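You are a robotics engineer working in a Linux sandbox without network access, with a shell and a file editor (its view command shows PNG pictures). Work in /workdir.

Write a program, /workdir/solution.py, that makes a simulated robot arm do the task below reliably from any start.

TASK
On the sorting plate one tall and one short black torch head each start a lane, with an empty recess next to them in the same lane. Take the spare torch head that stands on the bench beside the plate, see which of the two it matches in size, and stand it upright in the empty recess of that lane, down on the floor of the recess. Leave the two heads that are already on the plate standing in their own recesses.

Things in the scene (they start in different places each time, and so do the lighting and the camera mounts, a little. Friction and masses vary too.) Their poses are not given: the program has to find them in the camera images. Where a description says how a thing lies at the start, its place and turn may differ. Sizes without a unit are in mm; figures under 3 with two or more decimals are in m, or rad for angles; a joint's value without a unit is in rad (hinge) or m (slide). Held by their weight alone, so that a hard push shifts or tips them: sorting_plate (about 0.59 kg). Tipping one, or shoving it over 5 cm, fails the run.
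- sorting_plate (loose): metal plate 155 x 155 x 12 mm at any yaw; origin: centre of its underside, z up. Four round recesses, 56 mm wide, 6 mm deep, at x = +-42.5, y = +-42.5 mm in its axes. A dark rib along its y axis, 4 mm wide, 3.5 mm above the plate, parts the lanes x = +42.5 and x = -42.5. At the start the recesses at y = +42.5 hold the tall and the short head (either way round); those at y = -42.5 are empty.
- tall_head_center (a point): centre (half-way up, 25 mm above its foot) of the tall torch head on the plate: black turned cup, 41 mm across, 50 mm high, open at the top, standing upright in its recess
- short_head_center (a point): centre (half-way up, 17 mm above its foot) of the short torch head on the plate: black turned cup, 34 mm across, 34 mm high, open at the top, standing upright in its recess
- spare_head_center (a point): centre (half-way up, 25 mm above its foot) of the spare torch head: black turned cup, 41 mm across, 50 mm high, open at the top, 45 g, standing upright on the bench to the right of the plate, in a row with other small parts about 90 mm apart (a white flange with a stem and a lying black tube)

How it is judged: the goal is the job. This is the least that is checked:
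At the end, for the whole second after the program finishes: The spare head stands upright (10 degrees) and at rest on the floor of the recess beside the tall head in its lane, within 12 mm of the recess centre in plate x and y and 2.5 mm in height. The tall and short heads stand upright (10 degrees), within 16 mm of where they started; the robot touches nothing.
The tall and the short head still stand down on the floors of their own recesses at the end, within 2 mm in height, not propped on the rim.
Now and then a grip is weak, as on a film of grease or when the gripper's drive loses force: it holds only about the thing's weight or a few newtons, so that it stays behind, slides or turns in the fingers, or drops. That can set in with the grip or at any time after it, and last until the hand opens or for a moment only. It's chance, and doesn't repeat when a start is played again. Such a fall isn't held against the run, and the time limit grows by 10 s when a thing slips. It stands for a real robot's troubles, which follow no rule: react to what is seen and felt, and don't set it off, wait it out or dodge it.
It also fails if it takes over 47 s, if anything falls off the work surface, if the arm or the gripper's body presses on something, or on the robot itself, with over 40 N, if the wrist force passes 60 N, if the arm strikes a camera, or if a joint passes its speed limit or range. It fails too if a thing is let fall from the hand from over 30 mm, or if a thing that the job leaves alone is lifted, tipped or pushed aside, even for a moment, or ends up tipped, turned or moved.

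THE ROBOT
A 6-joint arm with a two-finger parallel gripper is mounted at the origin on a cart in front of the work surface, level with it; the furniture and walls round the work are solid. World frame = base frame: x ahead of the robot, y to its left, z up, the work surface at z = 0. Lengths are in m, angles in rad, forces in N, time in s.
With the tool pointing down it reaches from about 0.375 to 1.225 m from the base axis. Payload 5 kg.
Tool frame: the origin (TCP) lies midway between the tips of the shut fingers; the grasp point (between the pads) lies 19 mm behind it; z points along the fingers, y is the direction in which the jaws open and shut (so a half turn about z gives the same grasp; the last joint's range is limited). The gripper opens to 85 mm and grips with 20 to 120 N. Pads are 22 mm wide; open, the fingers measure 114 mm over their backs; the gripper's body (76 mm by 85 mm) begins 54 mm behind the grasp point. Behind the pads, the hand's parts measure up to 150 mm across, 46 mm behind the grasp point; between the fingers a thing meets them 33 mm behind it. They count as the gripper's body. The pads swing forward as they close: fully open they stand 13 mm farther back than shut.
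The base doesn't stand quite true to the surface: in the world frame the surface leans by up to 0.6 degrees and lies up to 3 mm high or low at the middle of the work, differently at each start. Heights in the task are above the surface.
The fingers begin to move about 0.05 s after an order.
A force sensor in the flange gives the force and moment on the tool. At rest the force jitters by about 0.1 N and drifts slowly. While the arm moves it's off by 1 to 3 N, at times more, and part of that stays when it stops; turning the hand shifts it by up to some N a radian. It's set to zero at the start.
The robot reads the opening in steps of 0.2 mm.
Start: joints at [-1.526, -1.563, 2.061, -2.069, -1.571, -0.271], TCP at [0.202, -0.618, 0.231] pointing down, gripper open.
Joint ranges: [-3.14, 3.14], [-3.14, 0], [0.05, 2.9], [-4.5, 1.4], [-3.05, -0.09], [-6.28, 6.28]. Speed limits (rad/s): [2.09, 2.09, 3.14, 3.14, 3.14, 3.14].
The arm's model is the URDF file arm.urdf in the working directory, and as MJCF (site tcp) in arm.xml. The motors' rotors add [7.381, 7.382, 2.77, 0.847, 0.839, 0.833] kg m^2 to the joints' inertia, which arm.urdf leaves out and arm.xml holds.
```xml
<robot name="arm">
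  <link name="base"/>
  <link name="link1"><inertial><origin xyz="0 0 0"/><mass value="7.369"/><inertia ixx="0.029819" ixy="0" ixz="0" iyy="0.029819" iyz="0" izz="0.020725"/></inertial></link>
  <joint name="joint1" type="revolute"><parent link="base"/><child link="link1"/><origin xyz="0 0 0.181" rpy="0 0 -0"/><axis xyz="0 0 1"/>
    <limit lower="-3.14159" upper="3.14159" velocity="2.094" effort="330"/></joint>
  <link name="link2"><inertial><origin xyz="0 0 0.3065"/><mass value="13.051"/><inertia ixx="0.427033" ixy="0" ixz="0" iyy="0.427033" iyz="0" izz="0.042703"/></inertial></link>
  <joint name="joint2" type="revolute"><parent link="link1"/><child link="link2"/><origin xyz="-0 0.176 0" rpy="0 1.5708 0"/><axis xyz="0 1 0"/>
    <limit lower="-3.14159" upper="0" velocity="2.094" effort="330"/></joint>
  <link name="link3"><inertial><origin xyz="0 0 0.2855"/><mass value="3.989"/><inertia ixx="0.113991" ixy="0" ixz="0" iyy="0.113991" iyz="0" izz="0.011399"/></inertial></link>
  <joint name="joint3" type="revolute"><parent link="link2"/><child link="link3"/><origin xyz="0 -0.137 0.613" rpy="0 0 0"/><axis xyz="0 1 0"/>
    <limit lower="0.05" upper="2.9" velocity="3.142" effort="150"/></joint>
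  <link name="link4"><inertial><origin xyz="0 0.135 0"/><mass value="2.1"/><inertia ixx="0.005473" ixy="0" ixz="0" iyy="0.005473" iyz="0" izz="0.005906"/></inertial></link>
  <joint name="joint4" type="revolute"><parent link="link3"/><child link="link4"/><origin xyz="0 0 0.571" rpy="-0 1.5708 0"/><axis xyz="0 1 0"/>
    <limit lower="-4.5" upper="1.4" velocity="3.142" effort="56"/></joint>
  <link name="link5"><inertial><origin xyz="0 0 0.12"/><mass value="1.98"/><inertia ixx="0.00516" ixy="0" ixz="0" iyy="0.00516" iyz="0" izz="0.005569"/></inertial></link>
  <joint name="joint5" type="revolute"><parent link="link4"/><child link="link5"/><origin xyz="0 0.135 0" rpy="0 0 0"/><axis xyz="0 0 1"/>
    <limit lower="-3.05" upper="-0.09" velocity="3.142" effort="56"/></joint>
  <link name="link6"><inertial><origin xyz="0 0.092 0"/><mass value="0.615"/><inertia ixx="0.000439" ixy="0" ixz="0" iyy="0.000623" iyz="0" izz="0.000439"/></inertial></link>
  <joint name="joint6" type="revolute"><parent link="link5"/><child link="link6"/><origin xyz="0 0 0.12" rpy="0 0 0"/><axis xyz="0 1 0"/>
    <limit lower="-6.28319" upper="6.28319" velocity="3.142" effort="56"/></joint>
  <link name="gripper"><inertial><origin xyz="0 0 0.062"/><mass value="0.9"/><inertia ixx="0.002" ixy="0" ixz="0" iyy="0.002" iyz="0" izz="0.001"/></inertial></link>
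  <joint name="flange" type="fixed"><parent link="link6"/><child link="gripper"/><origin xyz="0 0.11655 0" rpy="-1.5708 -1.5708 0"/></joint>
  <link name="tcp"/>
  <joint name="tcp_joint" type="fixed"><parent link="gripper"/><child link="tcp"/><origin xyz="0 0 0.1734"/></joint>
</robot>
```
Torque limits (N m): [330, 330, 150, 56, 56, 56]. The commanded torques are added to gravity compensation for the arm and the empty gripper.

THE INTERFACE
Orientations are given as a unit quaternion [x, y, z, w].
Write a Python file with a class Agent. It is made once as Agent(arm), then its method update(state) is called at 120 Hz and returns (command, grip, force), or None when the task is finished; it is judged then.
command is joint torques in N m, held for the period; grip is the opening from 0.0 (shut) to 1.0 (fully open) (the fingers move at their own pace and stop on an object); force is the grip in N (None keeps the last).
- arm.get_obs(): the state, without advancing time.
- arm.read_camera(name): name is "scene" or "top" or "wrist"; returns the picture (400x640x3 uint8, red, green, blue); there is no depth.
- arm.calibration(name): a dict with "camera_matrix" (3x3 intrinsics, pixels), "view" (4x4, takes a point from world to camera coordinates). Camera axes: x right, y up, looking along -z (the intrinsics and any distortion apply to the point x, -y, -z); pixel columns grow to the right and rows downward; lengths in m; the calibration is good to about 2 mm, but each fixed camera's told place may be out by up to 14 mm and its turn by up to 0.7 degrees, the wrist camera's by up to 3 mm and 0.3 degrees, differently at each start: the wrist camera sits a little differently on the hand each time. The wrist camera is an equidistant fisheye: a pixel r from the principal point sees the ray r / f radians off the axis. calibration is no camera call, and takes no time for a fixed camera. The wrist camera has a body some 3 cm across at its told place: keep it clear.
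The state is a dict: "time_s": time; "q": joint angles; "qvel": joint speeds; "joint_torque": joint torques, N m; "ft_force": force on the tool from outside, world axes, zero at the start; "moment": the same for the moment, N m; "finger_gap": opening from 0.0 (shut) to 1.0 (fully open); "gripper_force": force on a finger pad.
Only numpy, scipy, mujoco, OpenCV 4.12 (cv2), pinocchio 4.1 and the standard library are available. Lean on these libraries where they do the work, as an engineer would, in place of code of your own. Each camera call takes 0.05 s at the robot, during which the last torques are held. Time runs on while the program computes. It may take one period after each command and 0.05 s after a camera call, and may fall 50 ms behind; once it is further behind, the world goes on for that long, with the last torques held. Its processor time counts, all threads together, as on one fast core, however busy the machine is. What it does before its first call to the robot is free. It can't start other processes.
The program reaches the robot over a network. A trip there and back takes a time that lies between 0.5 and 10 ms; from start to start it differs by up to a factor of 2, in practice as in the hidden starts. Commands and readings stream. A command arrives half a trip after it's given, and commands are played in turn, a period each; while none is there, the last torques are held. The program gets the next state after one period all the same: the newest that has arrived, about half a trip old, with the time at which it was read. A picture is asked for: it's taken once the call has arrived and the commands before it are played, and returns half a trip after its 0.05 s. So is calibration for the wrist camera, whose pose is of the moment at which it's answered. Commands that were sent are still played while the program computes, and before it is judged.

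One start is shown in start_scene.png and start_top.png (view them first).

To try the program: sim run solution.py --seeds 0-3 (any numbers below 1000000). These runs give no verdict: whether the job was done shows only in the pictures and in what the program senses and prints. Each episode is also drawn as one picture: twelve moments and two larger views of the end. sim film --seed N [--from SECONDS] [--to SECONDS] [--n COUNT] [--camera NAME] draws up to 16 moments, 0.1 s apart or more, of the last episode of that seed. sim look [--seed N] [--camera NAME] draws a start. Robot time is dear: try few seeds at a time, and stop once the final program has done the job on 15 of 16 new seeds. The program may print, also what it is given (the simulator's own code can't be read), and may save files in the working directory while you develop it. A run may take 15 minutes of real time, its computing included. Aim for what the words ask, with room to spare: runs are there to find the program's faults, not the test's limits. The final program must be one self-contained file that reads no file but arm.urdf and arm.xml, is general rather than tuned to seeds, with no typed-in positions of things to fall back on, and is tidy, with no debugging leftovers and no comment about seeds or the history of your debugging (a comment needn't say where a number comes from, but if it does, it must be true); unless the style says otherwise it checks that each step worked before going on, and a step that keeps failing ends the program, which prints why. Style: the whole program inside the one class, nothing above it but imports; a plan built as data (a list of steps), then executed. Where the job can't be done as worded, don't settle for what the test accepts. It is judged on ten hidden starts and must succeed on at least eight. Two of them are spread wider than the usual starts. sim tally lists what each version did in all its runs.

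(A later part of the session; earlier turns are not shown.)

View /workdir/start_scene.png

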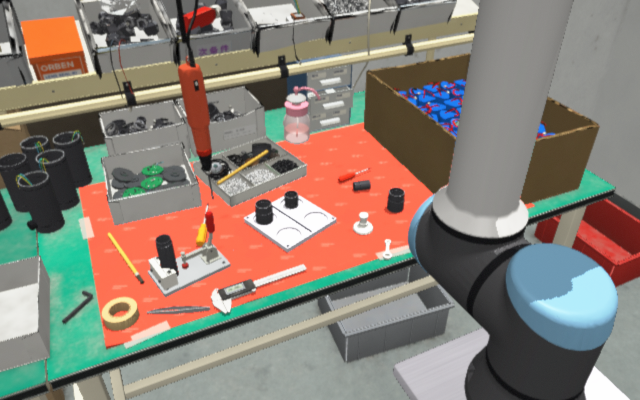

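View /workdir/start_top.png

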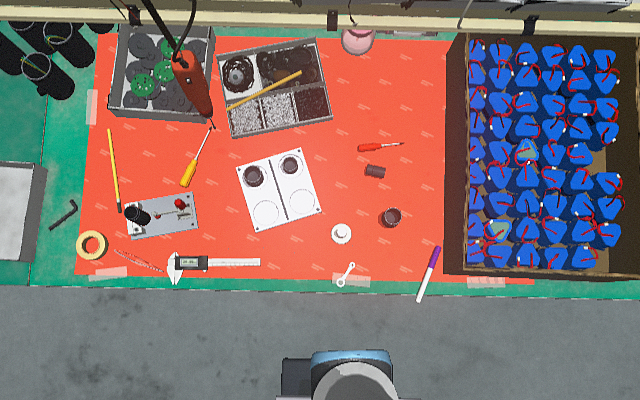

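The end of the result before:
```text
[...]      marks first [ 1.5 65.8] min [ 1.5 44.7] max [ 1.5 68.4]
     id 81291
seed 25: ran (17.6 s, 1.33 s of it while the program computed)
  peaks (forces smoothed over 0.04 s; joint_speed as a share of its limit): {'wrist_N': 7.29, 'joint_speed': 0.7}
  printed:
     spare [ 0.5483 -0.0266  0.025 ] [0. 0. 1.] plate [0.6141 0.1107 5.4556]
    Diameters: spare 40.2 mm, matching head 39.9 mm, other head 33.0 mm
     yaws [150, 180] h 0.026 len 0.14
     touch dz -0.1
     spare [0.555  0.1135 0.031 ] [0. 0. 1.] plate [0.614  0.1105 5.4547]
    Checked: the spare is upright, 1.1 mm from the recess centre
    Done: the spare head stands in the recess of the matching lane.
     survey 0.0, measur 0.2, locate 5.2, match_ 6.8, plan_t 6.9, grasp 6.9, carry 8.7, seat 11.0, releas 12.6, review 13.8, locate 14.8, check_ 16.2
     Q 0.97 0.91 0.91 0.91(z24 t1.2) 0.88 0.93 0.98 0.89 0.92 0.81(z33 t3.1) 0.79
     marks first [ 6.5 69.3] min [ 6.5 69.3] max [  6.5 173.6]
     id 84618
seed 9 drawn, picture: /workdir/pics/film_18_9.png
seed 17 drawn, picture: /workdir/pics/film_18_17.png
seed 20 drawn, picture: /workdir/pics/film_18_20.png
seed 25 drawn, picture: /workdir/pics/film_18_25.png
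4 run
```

```bash
cd /workdir; cat > dev/viz.py <<'E'
exec(open('dev/stress.py').read().split("if __name__")[0])
import cv2,glob
T=[]
def tap(a):
    en=a.edges_near;a.last=[]
    def f(o,ft,r):
        e=en(o,ft,r);a.last.append((o,e));return e
    a.edges_near=f
def draw(a,v,txt):
    o,e=a.last[-1];c=o[0].astype(int);R=45 if v.step=='locate_spare' else 30;k=360/2/R
    im=cv2.resize(cv2.getRectSubPix(v.image.astype(np.uint8),(2*R,2*R),(c[0]-.5,c[1]-.5))[...,::-1],(360,360),interpolation=cv2.INTER_CUBIC)
    for p in a.outline_points(o)[0]:cv2.circle(im,tuple(((p-c+R+.5)*k).astype(int).tolist()),1,(255,255,0),-1)
    for p in e[0]:cv2.circle(im,tuple(((p-c+R+.5)*k).astype(int).tolist()),2,(0,255,0),-1)
    T.append(cv2.putText(im,txt,(3,18),0,.6,(255,0,0),2))
for f in sorted(glob.glob('log_*.pkl')):
    a,V,cal=load(f[4:-4]);tap(a)
    a.spare=a.find_spare(V[:1],(a.grid[...,1]<a.plate[1])&(a.plate_distance(a.grid)>.04));a.clutter=a.map_clutter(V[0]);a.clutter.bulky+=1
    fo=a.fit_outline;Q=[]
    def g(*x):
        r=fo(*x);Q.append(r)
        if len(r[0])==5 and x[2][3] and len(T)<19:draw(a,a.views[-1],f[4:-4]+' %.2f t%.1f'%(r[1],np.degrees(np.hypot(*r[0][3:]))))
        if len(r[0])==3 and r[1]<.8:draw(a,a.views[-1],f[4:-4]+' %.2f'%r[1])
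        return r
    a.fit_outline=g
    for v in V:
        if v.step=='review':
            a.views=[v];a.fit_plate(False)
            try:[a.fit_lane_head(l) for l in(-1,1)]
            except a.StepFailed:pass
    a.spare=a.find_spare_near(a.plate[:2]);a.views=V[-2:];a.fit_spare()
while len(T)%5:T.append(T[0]*0)
cv2.imwrite('m.png',np.vstack([np.hstack(T[i:i+5]) for i in range(0,len(T),5)]))
E
python3 dev/viz.py; python3 -c "
import pickle,numpy as np;print(np.array(pickle.load(open('log_68925.pkl','rb'))[3][:8]).round(1))"
```

View /workdir/m.png

```text
[[  9.2   4.5 101.3]
 [  9.3   5.5  87.5]
 [  9.4   0.5  94.1]
 [  9.6  -9.   89. ]
 [ 17.9   4.   96.5]
 [ 18.1   4.   97.5]
 [ 18.2   4.   98.6]
 [ 18.3   4.   97. ]]
```

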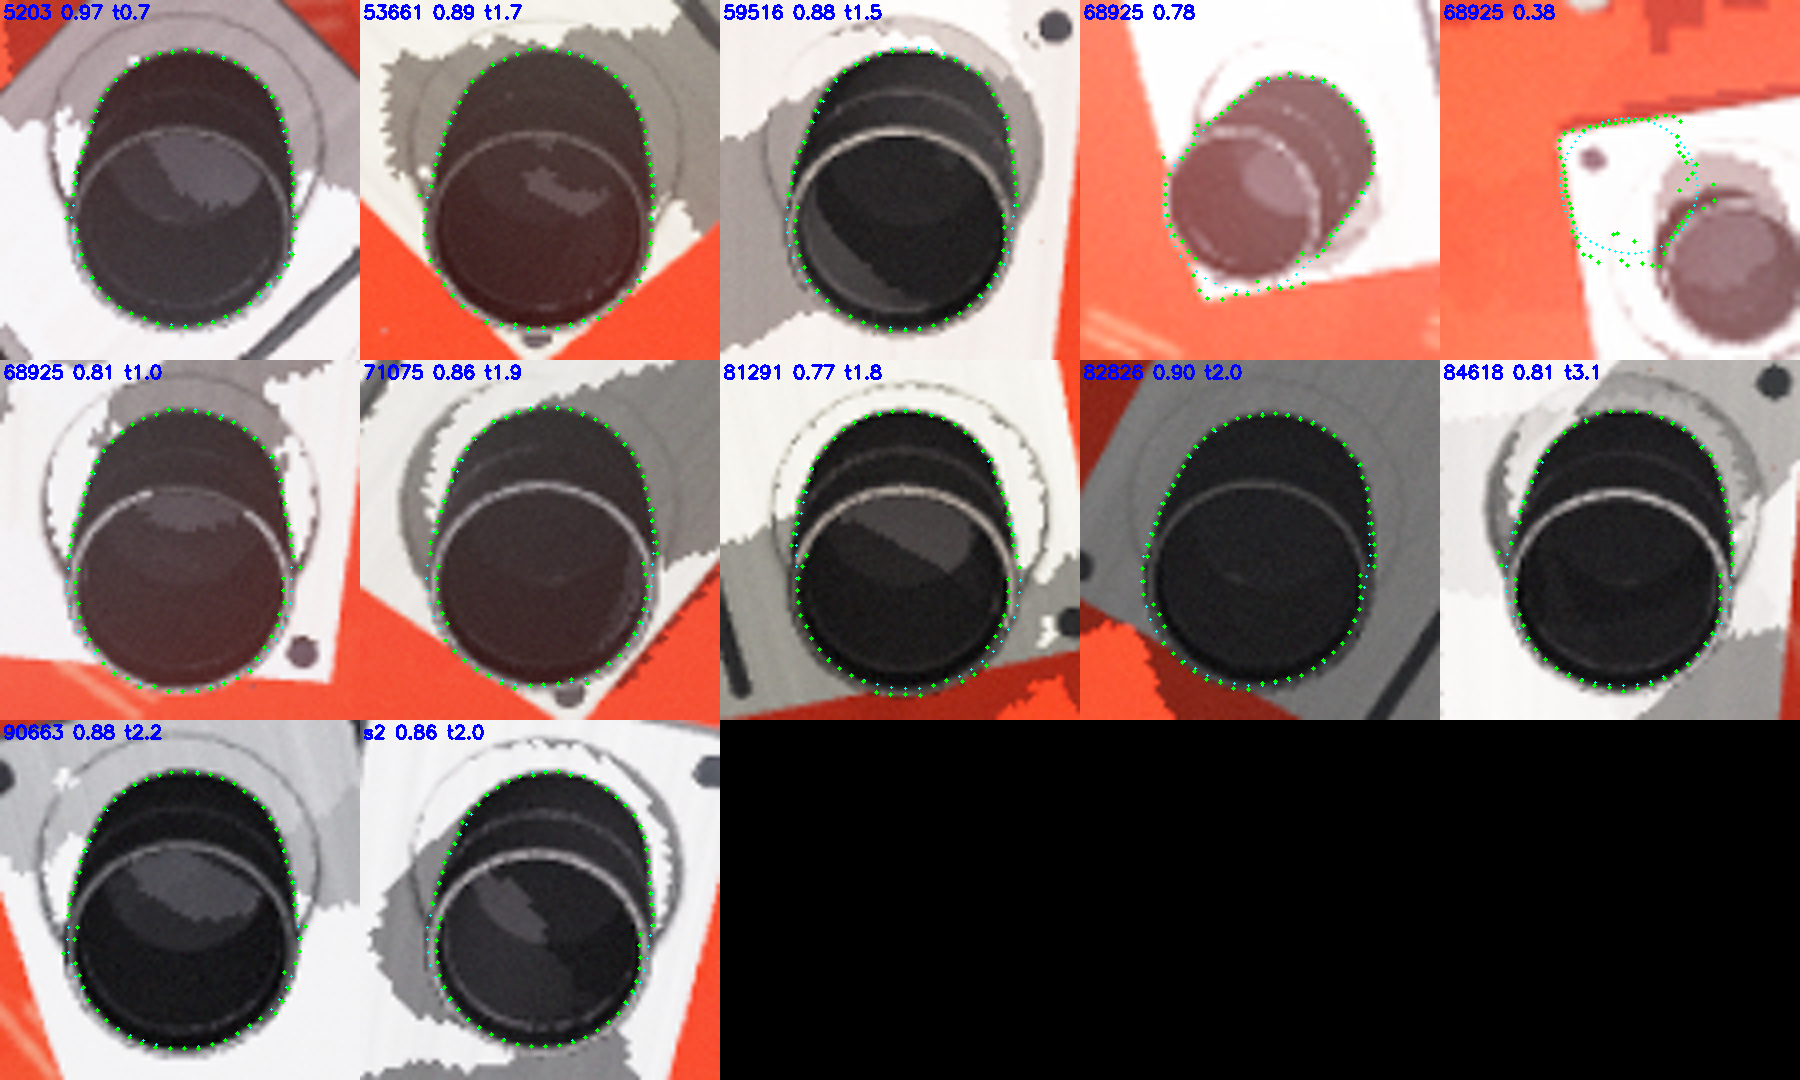

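```bash
cd /workdir; PYTHONPATH=dev python3 - <<'E'
from ed import *
edit((' + 40) + cls.redness(image).clip(0)',' + 40)'),
('''    @classmethod
    def lightness(cls, image):''','''    @staticmethod
    def lightness(image):'''),
('np.maximum(bench[..., 0], bench[..., 1]), cv2','self.lightness(bench), cv2'),
('for level in np.geomspace(40, 210, 13):','for level in np.linspace(4.35, 5.55, 13):'),
('< 1.2))','< 1.5))'),
('rim.brightness < 0.25 * self.rim.brightness','rim.brightness < min(0.25 * self.rim.brightness, 10)'),
('''        return abs(rim.row - self.rim.row) > self.SLIP_PIXELS or rim.brightness < min(0.25 * self.rim.brightness, 10)''','''        vanished = rim.brightness < min(0.25 * self.rim.brightness, 10)
        return vanished or abs(rim.row - self.rim.row) > self.SLIP_PIXELS'''))
E
cat > dev/cmp.py <<'E'
import sys,glob
src=open('dev/stress.py').read().split("if __name__")[0].replace('from solution import Agent',"exec(open('solution.py').read().replace('1.0, 0.94]','1.0, %s]').replace('1]) + 40)','1]) + %s)'))"%tuple(sys.argv[1:3]))
exec(src);R=[]
for f in sorted(glob.glob('log_*.pkl')):
    a,V,cal=load(f[4:-4])
    a.spare=a.find_spare(V[:1],(a.grid[...,1]<a.plate[1])&(a.plate_distance(a.grid)>.04));a.clutter=a.map_clutter(V[0]);a.clutter.bulky+=1
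    fo=a.fit_outline;Q=[];L=[]
    def g(*x):
        r=fo(*x)
        if len(r[0])==5 and x[2][3]==.3:Q.extend([r[1],np.degrees(np.hypot(*r[0][3:]))])
        if len(r[0])==3:L.append(r[1])
        return r
    a.fit_outline=g
    a.spare=a.find_spare_near(a.spare[:2,3]);a.views=V[1:4];a.spare=a.fit_spare();D=[a.fit_size(a.spare[:2,3],0).size[0],*sorted(h.size[0] for h in a.lane_heads)]
    for v in V:
        if v.step=='review':a.views=[v];a.fit_plate(False);[a.fit_lane_head(l) for l in(-1,1)]
    a.spare=a.find_spare_near(a.plate[:2]);a.views=V[-2:];a.fit_spare();R.append([*Q,min(L),*np.array(D)*1e3])
R=np.array(R);print(sys.argv[1:],'\n',R.min(0).round(2),'\n',R.mean(0).round(2),'\n',R.max(0).round(2))
E
for x in "0.94 40" "0.915 40" "0.89 40" "0.89 25"; do OMP_NUM_THREADS=1 python3 dev/cmp.py $x & done; wait
```

```text
['0.94', '40'] 
 [ 0.86  0.79  0.86  0.52  0.86 39.82 32.88 39.44] 
 [ 0.91  1.61  0.92  1.85  0.91 40.14 33.21 39.89] 
 [ 0.96  2.71  0.99  3.12  0.95 40.48 34.03 40.23]
['0.89', '25'] 
 [ 0.89  0.33  0.91  0.15  0.81 40.31 33.42 40.17] 
 [ 0.94  0.78  0.95  0.84  0.91 40.67 33.7  40.5 ] 
 [ 0.99  1.86  0.98  1.69  0.94 41.03 34.55 40.86]
['0.89', '40'] 
 [ 0.89  0.37  0.91  0.17  0.83 40.32 33.5  40.22] 
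 [ 0.94  0.75  0.95  0.81  0.91 40.71 33.75 40.53] 
 [ 0.99  1.83  0.98  1.78  0.94 41.12 34.57 40.93]
['0.915', '40'] 
 [ 0.89  0.54  0.89  0.2   0.86 40.05 33.21 39.86] 
 [ 0.93  1.14  0.94  1.25  0.91 40.42 33.5  40.21] 
 [ 0.98  2.25  0.98  2.25  0.97 40.82 34.32 40.56]
```

```bash
cd /workdir; PYTHONPATH=dev python3 - <<'E'
from ed import *
edit(('1.0, 0.94]','1.0, 0.89]'),('the shoulder and the slightly narrower rim of a head','the shoulder and the inner edge of the bright rim of a head'))
E
cat > dev/inj.py <<'E'

Logged=Agent
class Agent(Logged):
    fired=0
    def carry(s):
        if MODE=='lay' and not s.fired:
            s.fired=2;h=s.hand_pose(s.q_ref)
            yield from s.move(s.at_height(h,.026)@s.pose(0,[0,.85,0]),.2)
            yield from s.move_fingers(.07)
            yield from s.rise(.08)
            yield from s.move(s.at_height(h,.11),.3)
            raise s.StepFailed('INJECTED lay')
        yield from super().carry()
    def update(s,st):
        r=super().update(st)
        if r and MODE=='drop':
            if s.fired==0 and s.cur=='carry' and s.plate_distance(s.hand_pose(st['q'])[:2,3])<ARG:s.fired=1;print('INJECT',s.now())
            if s.fired==1 and s.gap>0:s.fired=2
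            if s.fired==1:r=(r[0],.0415/.085,r[2])
        return r
E
cat > dev/inj.sh <<'E'
(cat solution.py dev/log.py; echo "MODE,ARG='$1',$2"; cat dev/inj.py) > dev/run_inj.py; sim run dev/run_inj.py --seeds $3
E
bash dev/inj.sh drop -0.02 2; bash dev/inj.sh drop 0.018 4; bash dev/inj.sh lay 0 23
```

```text
seed 2: ran (27.3 s, 1.77 s of it while the program computed)
  peaks (forces smoothed over 0.04 s; joint_speed as a share of its limit): {'wrist_N': 8.56, 'joint_speed': 0.7}
  printed:
     spare [0.558  0.0186 0.025 ] [0. 0. 1.] plate [0.5737 0.1778 3.7179]
    Diameters: spare 40.4 mm, matching head 40.3 mm, other head 33.4 mm
     yaws [135, 135] h 0.026 len 0.29
    INJECT 11.3667
    11.7 s: step 'carry' failed: the head slipped in the fingers
     spare [0.5268 0.2012 0.031 ] [0. 0. 1.] plate [0.5789 0.1812 3.6518]
    17.1 s: step 'check result' failed: the spare is upright, 78.2 mm from the recess centre
     yaws [165, 165] h 0.026 len 0.08
     touch dz 0.8
     spare [0.5958 0.2391 0.031 ] [0. 0. 1.] plate [0.5789 0.1812 3.6534]
    Checked: the spare is upright, 0.6 mm from the recess centre
    Done: the spare head stands in the recess of the matching lane.
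     survey 0.0, measur 0.2, locate 5.3, match_ 6.9, plan_t 7.0, grasp 7.0, carry 8.8, set_do 11.7, releas 13.4, review 14.5, locate 15.7, check_ 17.0, plan_t 17.1, grasp 17.2, carry 18.9, seat 20.6, releas 22.1, review 23.3, locate 24.4, check_ 25.8
     Q 1.00 0.95 0.92 0.93(z23 t0.5) 0.93 0.92 0.98 0.92 0.95 0.95(z30 t1.2) 0.93 0.98 0.97 0.97 0.95(z31 t1.0) 0.95
     marks first [ -0.5 111.9] min [-1.  11.4] max [ 10.  138.7]
     id 51280
seed 2 drawn, picture: /workdir/pics/film_19_2.png
1 run
seed 4: ran (36.56 s, 2.5 s of it while the program computed)
  peaks (forces smoothed over 0.04 s; joint_speed as a share of its limit): {'wrist_N': 7.55, 'joint_speed': 0.7}
  printed:
     spare [ 0.5617 -0.0512  0.025 ] [0. 0. 1.] plate [0.589 0.129 3.653]
    Diameters: spare 41.3 mm, matching head 40.4 mm, other head 34.0 mm
     yaws [120, 120] h 0.026 len 0.31
    9.6 s: step 'carry' failed: the head slipped in the fingers
     spare [ 0.5608 -0.0494  0.025 ] [0. 0. 1.] plate [0.5888 0.1289 3.6521]
    15.3 s: step 'check result' failed: the spare is upright, 240.3 mm from the recess centre
     yaws [135, 135] h 0.026 len 0.31
    INJECT 19.4333
    19.8 s: step 'carry' failed: the head slipped in the fingers
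     spare [0.5181 0.1191 0.031 ] [0. 0. 1.] plate [0.5887 0.1289 3.6538]
    25.4 s: step 'check result' failed: the spare is upright, 110.1 mm from the recess centre
     yaws [135, 135] h 0.026 len 0.11
     touch dz -6.4
     spare [0.6048 0.1868 0.031 ] [0. 0. 1.] plate [0.589  0.129  3.6518]
    Checked: the spare is upright, 0.5 mm from the recess centre
    Done: the spare head stands in the recess of the matching lane.
     survey 0.0, measur 0.2, locate 5.4, match_ 7.1, plan_t 7.2, grasp 7.3, carry 9.1, set_do 9.6, releas 11.3, review 12.5, locate 13.7, check_ 15.2, plan_t 15.3, grasp 15.3, carry 17.1, set_do 19.8, releas 21.4, review 22.6, locate 23.8, check_ 25.3, plan_t 25.4, grasp 25.4, carry 27.2, seat 29.1, releas 31.2, review 32.5, locate 33.7, check_ 35.1
     Q 0.99 0.98 0.98 0.95(z26 t1.1) 0.97 0.97 1.00 0.95 1.00 0.96(z29 t1.0) 0.98 0.95 1.00 1.00 0.95(z38 t1.5) 0.93 0.98 0.98 1.00 0.95(z31 t1.2) 0.93
     marks first [-0.5 54.6] min [-16.5  42.3] max [ 8.5 65.6]
     id 59355
seed 4 drawn, picture: /workdir/pics/film_20_4.png
1 run
seed 23: ran (42.18 s, 2.82 s of it while the program computed)
  peaks (forces smoothed over 0.04 s; joint_speed as a share of its limit): {'wrist_N': 15.21, 'joint_speed': 0.7}
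  printed:
     spare [ 0.5123 -0.0067  0.025 ] [0. 0. 1.] plate [0.6113 0.1031 3.8557]
    Diameters: spare 41.2 mm, matching head 40.9 mm, other head 33.9 mm
     yaws [150, 150] h 0.026 len 0.20
    11.5 s: step 'carry' failed: INJECTED lay
     spare [ 0.5484 -0.0197  0.0205] [ 0.88 -0.48  0.02] plate [0.6113 0.1029 3.8556]
    14.6 s: step 'check result' failed: the spare is tilted, 192.5 mm from the recess centre
     yaws [151, -165] h 0.075 len 0.19
    18.8 s: step 'carry' failed: the head slipped in the fingers
     spare [0.5585 0.0054 0.0205] [-0.79  0.61  0.02] plate [0.6114 0.103  3.8566]
    27.7 s: step 'check result' failed: the spare is tilted, 176.8 mm from the recess centre
     yaws [142, 15] h 0.075 len 0.17
    29.8 s: step 'grasp' failed: the hand bumped into something
     spare [0.5587 0.0053 0.0205] [-0.79  0.62  0.01] plate [0.6117 0.1029 3.8606]
    34.2 s: step 'check result' failed: the spare is tilted, 176.9 mm from the recess centre
     yaws [142, 15] h 0.075 len 0.17
    36.3 s: step 'grasp' failed: the hand bumped into something
     spare [0.5584 0.0055 0.0205] [-0.79  0.61  0.03] plate [0.612  0.1029 3.869 ]
    40.8 s: step 'check result' failed: the spare is tilted, 176.7 mm from the recess centre
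    Giving up: step 'check result' keeps failing: the spare is tilted, 176.7 mm from the recess centre
     survey 0.0, measur 0.2, locate 5.1, match_ 6.6, plan_t 6.7, grasp 6.7, carry 8.5, set_do 11.5, releas 11.6, review 12.0, locate 13.1, check_ 14.4, plan_t 14.6, grasp 14.7, carry 17.0, set_do 18.8, releas 23.7, review 24.9, locate 26.0, check_ 27.5, plan_t 27.7, grasp 27.7, releas 29.8, review 30.9, locate 32.6, check_ 34.0, plan_t 34.2, grasp 34.2, releas 36.3, review 37.5, locate 39.2, check_ 40.6
     Q 0.99 0.96 0.95 0.89(z28 t0.4) 0.90 0.89 1.00 0.95 0.94 0.48(z21 t7.9) 0.22(z21 t5.5) 1.00(z26 t16.5) 1.00(z26 t28.6) 0.28(z16 t6.9) 1.00 0.95 0.95 0.41(z16 t11.0) 0.27(z13 t11.6) 0.98(z25 t7.2) 0.99(z25 t37.8) 0.35(z1 t10.4) 1.00 0.95 0.89 0.34(z18 t9.9) 0.94(z25 t51.3) 0.98(z25 t7.0) 0.98(z25 t37.8) 0.45(z10 t14.5) 1.00 0.94 0.92 0.47(z18 t11.0) 0.97(z25 t52.2) 0.98(z25 t7.4) 0.97(z25 t37.8) 0.45(z11 t13.7)
     marks first [ 6.  89.1] min [ 3.  15.1] max [11.  89.1]
     id 59516
seed 23 drawn, picture: /workdir/pics/film_21_23.png
1 run
```

```bash
cd /workdir; python3 - <<'E'
import pickle,cv2,numpy as np
I=[]
for n,ts in (('59516',(14.4,17,18.7)),('59516',(18.2,26,27.5)),('51280',(11.3,11.55,11.7)),('59355',(19.5,19.8,25.3))):
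    c,L,P,M=pickle.load(open(f'log_{n}.pkl','rb'));I.append(np.hstack([min(P,key=lambda p:abs(p[0]-t))[4][...,::-1] for t in ts]))
    print(n,[np.round(m,1).tolist() for m in M if ts[0]-.3<m[0]<ts[2]+.3])
    if n=='51280':
        for s,c in L[::3]:
            if 11.3<s['time_s']<12.1:print(s['time_s'],c,s['ft_force'].round(1),round(s['finger_gap']*85,1),round(s['gripper_force'],1))
cv2.imwrite('m.png',np.vstack(I))
E
sim film --seed 23 --from 16 --to 31 --n 16 --camera top
```

View /workdir/m.png

View /workdir/pics/film_21_23.png

```text
59516 [[17.0, 3.0, 19.0], [17.2, 3.0, 17.5], [17.3, 3.0, 16.8], [17.4, 3.0, 18.4], [17.5, 3.0, 16.5], [17.6, 3.0, 15.2], [17.8, 3.0, 18.0], [17.9, 3.0, 17.9], [18.0, 3.0, 15.1], [18.1, 3.0, 17.3], [18.3, 3.0, 17.1], [18.4, 3.0, 18.4], [18.5, 3.0, 16.5], [18.6, 11.0, 16.6]]
59516 [[18.0, 3.0, 15.1], [18.1, 3.0, 17.3], [18.3, 3.0, 17.1], [18.4, 3.0, 18.4], [18.5, 3.0, 16.5], [18.6, 11.0, 16.6]]
51280 [[11.1, -1.0, 122.3], [11.2, -1.0, 124.7], [11.4, -1.0, 124.7], [11.5, -0.5, 125.3], [11.6, 10.0, 11.4]]
11.375 carry [-3.  -1.5 -0.7] 38.7 45.1
11.4 carry [-2.5 -0.2  0.1] 38.7 45.1
11.425 carry [-2.2  0.5 -0. ] 39.2 26.1
11.5 carry [-2.5 -0.4 -0.6] 41.4 0.0
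11.525 carry [-2.5 -0.1 -1.3] 41.6 0.0
11.6083 carry [-3.   1.1  0.5] 41.6 0.7
11.6333 carry [-1.7  1.5 -0.5] 41.6 0.0
11.6583 carry [-3.3 -0.7  2.3] 41.6 1.4
11.6833 carry [-2.1 -0.3  0.5] 41.6 0.5
11.7083 carry [-1.8  0.   0.7] 41.6 0.4
11.7333 set_down [-3.6 -1.9  1.2] 41.6 0.7
11.7583 set_down [-3.2 -1.6  1.9] 41.6 1.0
11.7833 set_down [-3.2 -1.8  2.4] 41.6 1.2
11.8083 set_down [-3.2 -1.7  1.9] 41.6 0.9
11.8333 set_down [-3.1 -1.6  2.2] 41.6 1.0
11.8583 set_down [-3.3 -1.6  1.9] 41.6 1.0
11.8833 set_down [-3.3 -1.6  2. ] 41.6 1.0
11.9083 set_down [-3.3 -1.4  2.1] 41.6 1.0
11.9333 set_down [-3.3 -1.4  2.1] 41.6 0.9
11.9583 set_down [-3.3 -1.5  2.3] 41.6 0.9
11.9833 set_down [-3.4 -1.5  2.6] 41.6 0.9
12.0083 set_down [-3.4 -2.   3.3] 41.6 1.2
12.0333 set_down [-3.2 -2.   3.3] 41.6 1.2
12.0583 set_down [-3.1 -1.9  2.2] 41.6 1.0
12.0833 set_down [-3.2 -1.7  2.6] 41.6 1.2
59355 [[19.3, 3.0, 49.7], [19.4, 3.0, 48.9], [19.5, 3.5, 49.8], [19.7, -12.0, 42.5]]
picture: /workdir/pics/part_0_23.png
```

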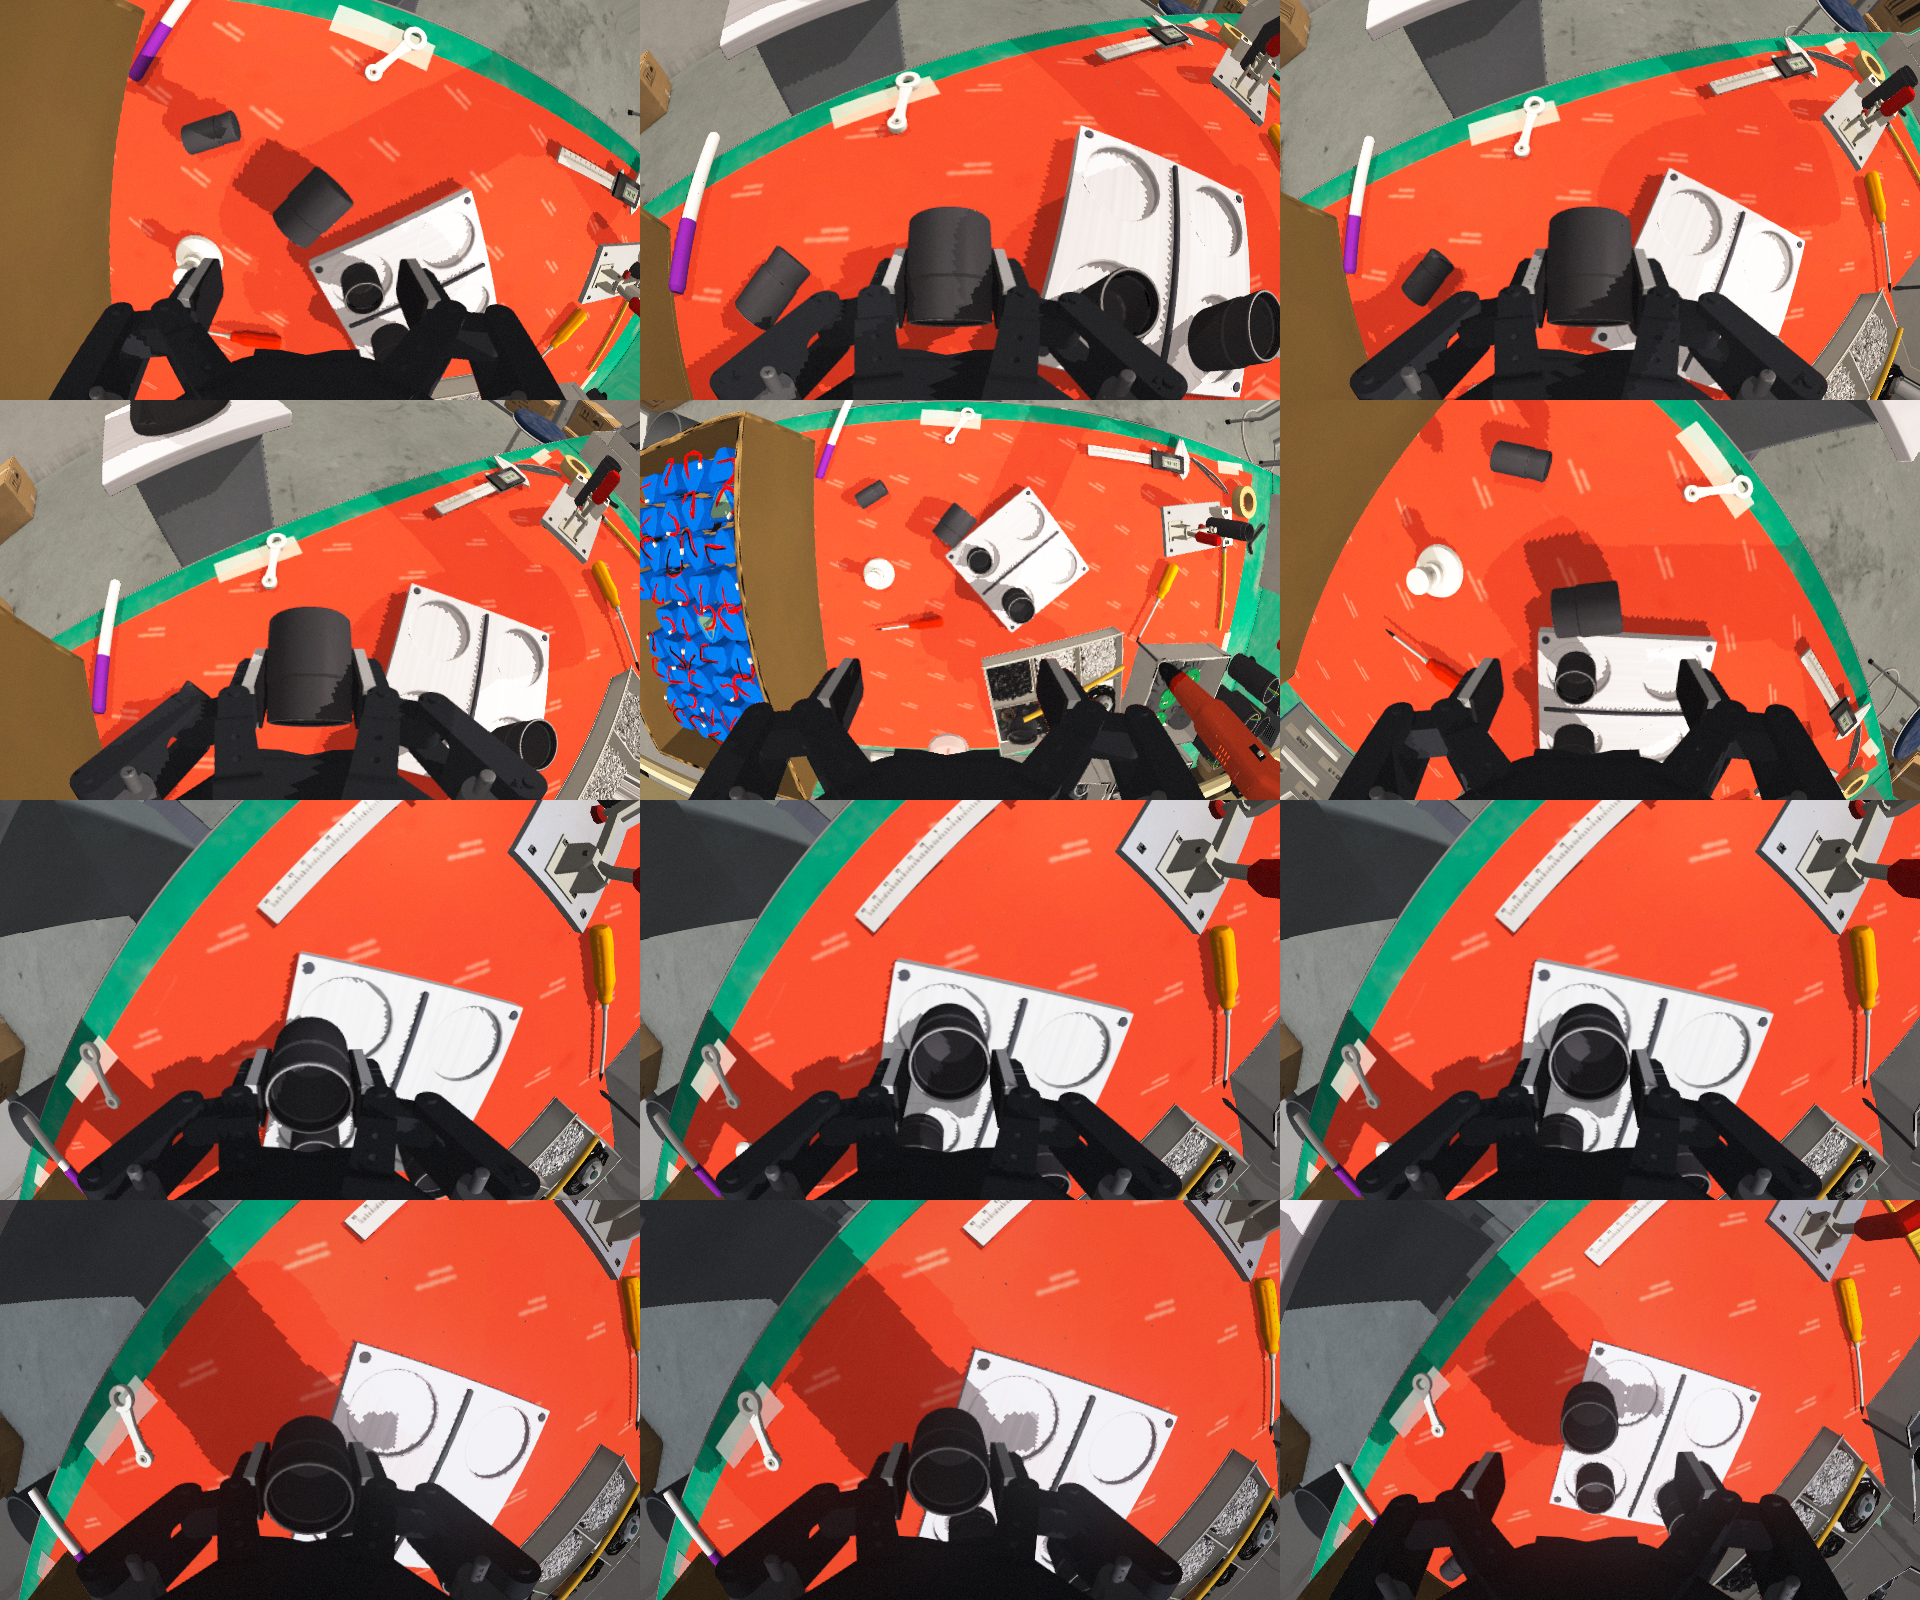

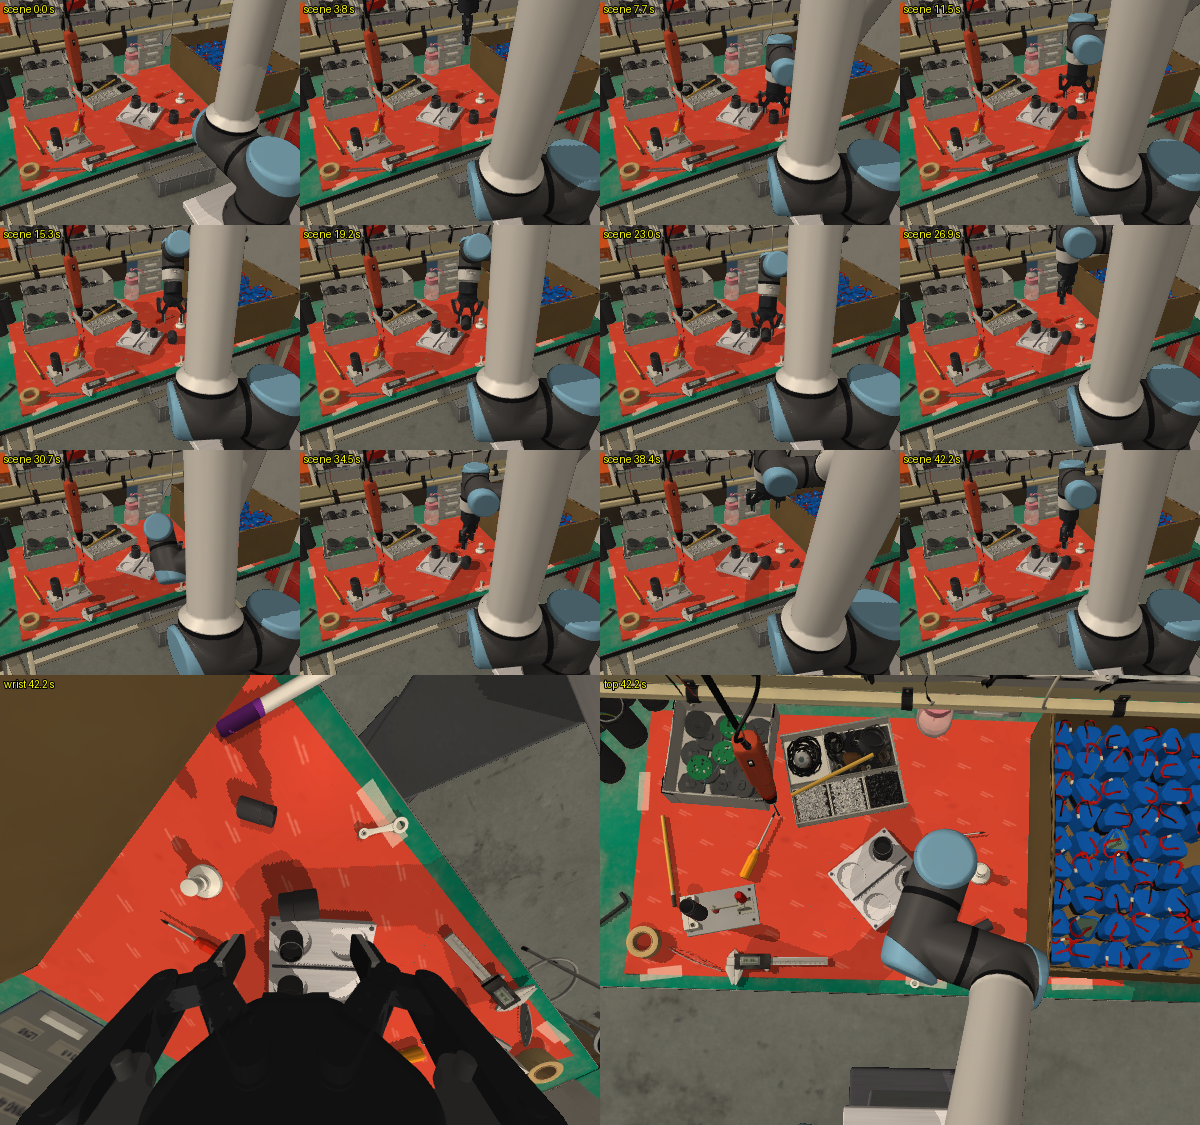

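```bash
cd /workdir; cp log_59516.pkl lay.pkl; PYTHONPATH=dev python3 - <<'E'
from ed import *
edit(
(between('    def fit_spare','    # ------------------------------------------------------------------ grasps'),'''    def fit_spare(self):
        """Pose of the spare head: upright, leaning on an edge or, after a drop, on its side."""
        xy = self.spare[:2, 3]

        def fit(turn, freedom):
            def pose(values):
                return self.pose(values[:3], turn) @ self.pose(0, [*values[3:], 0])

            guess = self.resting(self.pose([*xy, 0], turn))[:3, 3]
            values, quality = self.fit_outline(
                lambda values, _: self.head_rings(pose(values), self.size),
                [*guess, 0, 0], [0.015, 0.015, 0.005, freedom, freedom], self.lightness)
            return SimpleNamespace(pose=pose(values), quality=quality)

        best = fit([0, 0, 0], 0.3)
        if best.pose[2, 2] > np.cos(self.UPRIGHT_TILT):
            best = fit([0, 0, 0], 0.0)
        if best.quality < 0.75 or best.pose[2, 2] < 0.9:
            lying = [fit([*axis * np.pi / 2, 0], 0.4) for axis in self.circle(8)[:4]]
            best = max(best, *lying, key=lambda result: result.quality)
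        self.require(best.quality > 0.6, "the spare head's outline does not fit the pictures")
        return self.resting(self.mouth_forward(best.pose) if self.lies(best.pose) else best.pose)

    def mouth_forward(self, pose):
        """A lying head's pose, turned if need be so that z points to the narrower, open end."""
        def body(values, _):
            return self.head_rings(self.pose(values[:3]) @ pose @ self.pose(0, [*values[3:5], 0]), self.size, values[5])

        values, _ = self.fit_outline(body, np.zeros(6), [0.005, 0.005, 0.005, 0.1, 0.1, 2.0], self.lightness)
        return pose if values[5] > 0 else pose @ self.pose(0, [np.pi, 0, 0])

    def held_mark(self, view):
        """Row offset and contrast of a mark on the held head: its rim or, side-on, its foot."""
        head = view.carrier @ np.linalg.inv(self.transfer.hold)
        rings = self.head_rings(head, self.size)
        between_pads = np.abs((rings - view.carrier[:3, 3]) @ view.carrier[:3, 1]) < 0.35 * self.size[0]
        foot, _, rim = (self.project(view, ring[keep]) for ring, keep in zip(rings, between_pads))
        rows = np.arange(-20.0, 20.1, 0.5)
        shifts = np.outer(rows, [0, 1])[:, None]
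        camera = (self.transfer.hold @ view.camera.mount)[:3, 3]
        if camera[2] > 0.5 * np.linalg.norm(camera):
            arc = rim[(rim[:, 1] < rim[:, 1].mean()) == (foot[:, 1].mean() < rim[:, 1].mean())]
            thin_lines = cv2.morphologyEx(view.image[..., 2], cv2.MORPH_TOPHAT, np.ones((7, 7), np.uint8))
            contrast = np.sqrt(self.sample(thin_lines, arc + shifts)).mean(1) ** 2
        else:
            arc = foot[foot[:, 1] < foot[:, 1].mean()]
            contrast = -np.gradient(self.lightness(self.sample(view.image, arc + shifts)).mean(1))
        return SimpleNamespace(row=rows[contrast.argmax()], contrast=contrast.max())

    def slipped(self, view):
        """Sliding or turning in the fingers moves the head's mark in the wrist picture."""
        mark = self.held_mark(view)
        vanished = mark.contrast < min(0.25 * self.mark.contrast, 10)
        return vanished or abs(mark.row - self.mark.row) > self.SLIP_PIXELS

'''),
('self.rim = self.held_rim(','self.mark = self.held_mark('),
("self.rim = None         # how the held head's rim looked when it was gripped","self.mark = None        # how the held head looked when it was gripped"),
(between('    def head_rings','    # ------------------------------------------------------------------ cameras'),'''    def head_rings(self, pose, size, taper=1.0):
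        """Points round a head's foot, shoulder and the inner edge of its rim; taper -1 swaps the ends."""
        widths = [0.935 + 0.045 * taper, 1.0, 0.935 - 0.045 * taper]
        rings = np.zeros((3, 32, 3))
        rings[..., :2] = np.multiply.outer(widths, self.circle(32)) * size[0] / 2
        rings[..., 2] = np.array([[-0.5], [0.1 * taper], [0.5]]) * size[1]
        return self.transform(pose, rings)

    @staticmethod
    def lies(pose):
        return pose[2, 2] < 0.7

    def resting(self, pose):
        """The spare's pose at the height given by what is under it, which pictures tell less well."""
        xy = pose[:2, 3]
        floor = self.PLATE_TOP * (self.plate_distance(xy) < 0.005)
        if self.lies(pose):
            return self.at_height(pose, floor + self.size[0] / 2)
        if pose[2, 2] < np.cos(self.UPRIGHT_TILT):
            floor = (self.PLATE_TOP + self.RECESS_FLOOR) / 2
        elif min(np.linalg.norm(xy - self.recess(lane, -1)) for lane in (-1, 1)) < 0.01:
            floor = self.RECESS_FLOOR
        return self.at_height(pose, floor + self.size[1] / 2)

'''),
('        if axis[2] > 0.7:\n','        if not self.lies(self.spare):\n'),
('''        slant = self.pointing_down(self.spare[:3, 3], np.arctan2''','''        beside_plate = 0.005 < self.plate_distance(self.spare[:2, 3]) < 0.05
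        aim = self.spare[:3, 3] + [0, 0, 0.006 * beside_plate]
        slant = self.pointing_down(aim, np.arctan2'''),
('place[2, 3] - 0.007','place[2, 3] - 0.009'),
('0.55, 0.15, 0.11, 0.012','0.55, 0.15, 0.085, 0.012'),
('    RIB_TOP = 0.0155\n',''),
(between('    def set_down','        except self.StepFailed as reason:\n            print(f"Setting'),'''    def set_down(self):
        """If the head is still in the fingers, lower it to rest on the nearest free spot."""
        yield from self.wait(0.1)
        if not self.holding():
            return
        hand = self.hand_pose(self.q_ref)
        centre = (hand @ np.linalg.inv(self.transfer.hold))[:3, 3]
        spot = self.free_spot(centre[:2])
        hand[:2, 3] += spot - centre[:2]
        drop = centre[2] - self.size[1] / 2 - self.RECESS_FLOOR * (self.plate_distance(spot) < 0)
        longest_slide = self.size[1] - self.TIPS_ABOVE_FOOT
        try:
            if np.any(spot != centre[:2]):
                yield from self.move(hand, self.CARRY_SPEED / 2)
            if drop > longest_slide:
                yield from self.move(self.at_height(hand, hand[2, 3] - drop + longest_slide), self.CARRY_SPEED)
            yield from self.touch_down(hand[2, 3] - drop - 0.003, 1.5 * self.TOUCH_SPEED)
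'''),
('''    def find_route(''','''    def free_spot(self, xy):
        """The nearest place to set the head down, clear of other things and of the plate's edge."""
        steps = np.arange(-15, 16) * 0.005
        spots = xy + np.array(list(product(steps, steps)))
        near, outside, radius = self.obstacles(spots), self.plate_distance(spots), self.size[0] / 2
        level = outside < -0.006 if self.plate_distance(xy) < -0.006 else outside > radius + 0.005
        free = level & (near["small"][0] > radius + 0.008) & (near["heads"][0] > radius + 0.02)
        return spots[np.argmin(np.linalg.norm(spots - xy, axis=1) + ~free)]

    def find_route('''),
)
s=open('dev/log.py').read().replace('held_rim','held_mark').replace('m.brightness','m.contrast')
s=s.replace("else ''));return r","else '(taper %.2f)'%r[0][5] if len(r[0])==6 else ''));return r")
open('dev/log.py','w').write(s)
E
cat > dev/ly.py <<'E'
exec(open('dev/stress.py').read().split("if __name__")[0])
a,V,cal=load('59516');a.spare=a.find_spare(V[:1],(a.grid[...,1]<a.plate[1])&(a.plate_distance(a.grid)>.04));a.clutter=a.map_clutter(V[0])
fo=a.fit_outline
def g(*x):
    r=fo(*x)
    if len(r[0])==6:print(r)
    return r
a.fit_outline=g
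for k,v in enumerate(V):
    if v.step=='review':a.views=[v];a.spare=a.find_spare_near(a.spare[:2,3]);a.views=V[k:k+2];print(a.fit_spare()[:3,2:].T)
E
python3 dev/ly.py; bash dev/inj.sh lay 0 23,6,3
```

```text
(array([-0.0001,  0.    ,  0.    , -0.    ,  0.0006,  0.7535]), np.float64(1.0))
[[ 0.878  -0.4782  0.0186]
 [ 0.5484 -0.0197  0.0205]]
(array([-0.    , -0.    ,  0.0001, -0.0005, -0.0008,  0.7745]), np.float64(0.9921875))
[[ 0.7904 -0.6121 -0.0245]
 [ 0.5584  0.0054  0.0205]]
(array([-0.0002,  0.0001,  0.0002,  0.0121,  0.0158,  0.7996]), np.float64(0.984375))
[[ 0.7882 -0.6154 -0.0058]
 [ 0.5587  0.0053  0.0205]]
(array([-0.    , -0.    ,  0.0001,  0.0019,  0.0006,  0.8312]), np.float64(0.984375))
[[ 0.7901 -0.6124 -0.027 ]
 [ 0.5584  0.0055  0.0205]]
seed 23: ran (28.82 s, 1.82 s of it while the program computed)
  peaks (forces smoothed over 0.04 s; joint_speed as a share of its limit): {'wrist_N': 14.63, 'joint_speed': 0.7}
  printed:
     spare [ 0.5124 -0.0067  0.025 ] [0. 0. 1.] plate [0.6113 0.1031 3.8553]
    Diameters: spare 41.2 mm, matching head 40.8 mm, other head 34.0 mm
     yaws [150, 150] h 0.026 len 0.20
    11.7 s: step 'carry' failed: INJECTED lay
     spare [ 0.5489 -0.0197  0.0205] [ 0.88 -0.48  0.02] plate [0.6114 0.1029 3.855 ]
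    14.8 s: step 'check result' failed: the spare is tilted, 192.2 mm from the recess centre
     yaws [151, -165] h 0.075 len 0.19
     touch dz 3.4
     spare [0.6123 0.1618 0.031 ] [0. 0. 1.] plate [0.6113 0.1029 3.8553]
    Checked: the spare is upright, 3.5 mm from the recess centre
    Done: the spare head stands in the recess of the matching lane.
     survey 0.0, measur 0.2, locate 5.2, match_ 6.7, plan_t 6.8, grasp 6.9, carry 8.7, set_do 11.7, releas 11.8, review 12.2, locate 13.2, check_ 14.5, plan_t 14.8, grasp 14.8, carry 17.1, seat 21.1, releas 23.1, review 24.3, locate 26.0, check_ 27.3
     Q 0.99 0.96 0.95 0.89(z28 t0.4) 0.90 0.90 1.00 0.97 0.94 0.45(z17 t7.4) 0.19(z13 t3.1) 1.00(z26 t16.3) 1.00(z26 t28.6) 0.36(z31 t16.9) 1.00(taper 0.75) 1.00 0.98 0.91 0.94(z35 t1.1) 0.95
     marks first [ 6.5 89.6] min [0.  0.2] max [ 6.5 89.6]
     id 59516
seed 6: stopped at 9.94 s: the arm or the gripper's body pressed on something with over 40 N (arm wrist2 on battery_carton_c6) (9.94 s, 0.99 s of it while the program computed)
  peaks (forces smoothed over 0.04 s; joint_speed as a share of its limit): {'wrist_N': 8.76, 'joint_speed': 0.7}
  printed:
     spare [ 0.6091 -0.0739  0.025 ] [0. 0. 1.] plate [0.566  0.0979 5.4958]
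    Diameters: spare 41.0 mm, matching head 40.5 mm, other head 33.6 mm
     yaws [150, 180] h 0.026 len 0.12
seed 3: stopped at 9.33 s: the arm or the gripper's body pressed on something with over 40 N (gripper body/arm wrist3 on battery_carton_c6) (9.33 s, 0.91 s of it while the program computed)
  peaks (forces smoothed over 0.04 s; joint_speed as a share of its limit): {'wrist_N': 47.75, 'joint_speed': 0.7}
  printed:
     spare [ 0.6714 -0.1404  0.025 ] [0. 0. 1.] plate [0.5839 0.1522 0.5166]
    Diameters: spare 40.5 mm, matching head 40.2 mm, other head 33.5 mm
     yaws [105, 120] h 0.026 len 0.26
seed 3 drawn, picture: /workdir/pics/film_24_3.png
seed 6 drawn, picture: /workdir/pics/film_24_6.png
seed 23 drawn, picture: /workdir/pics/film_24_23.png
3 run
```

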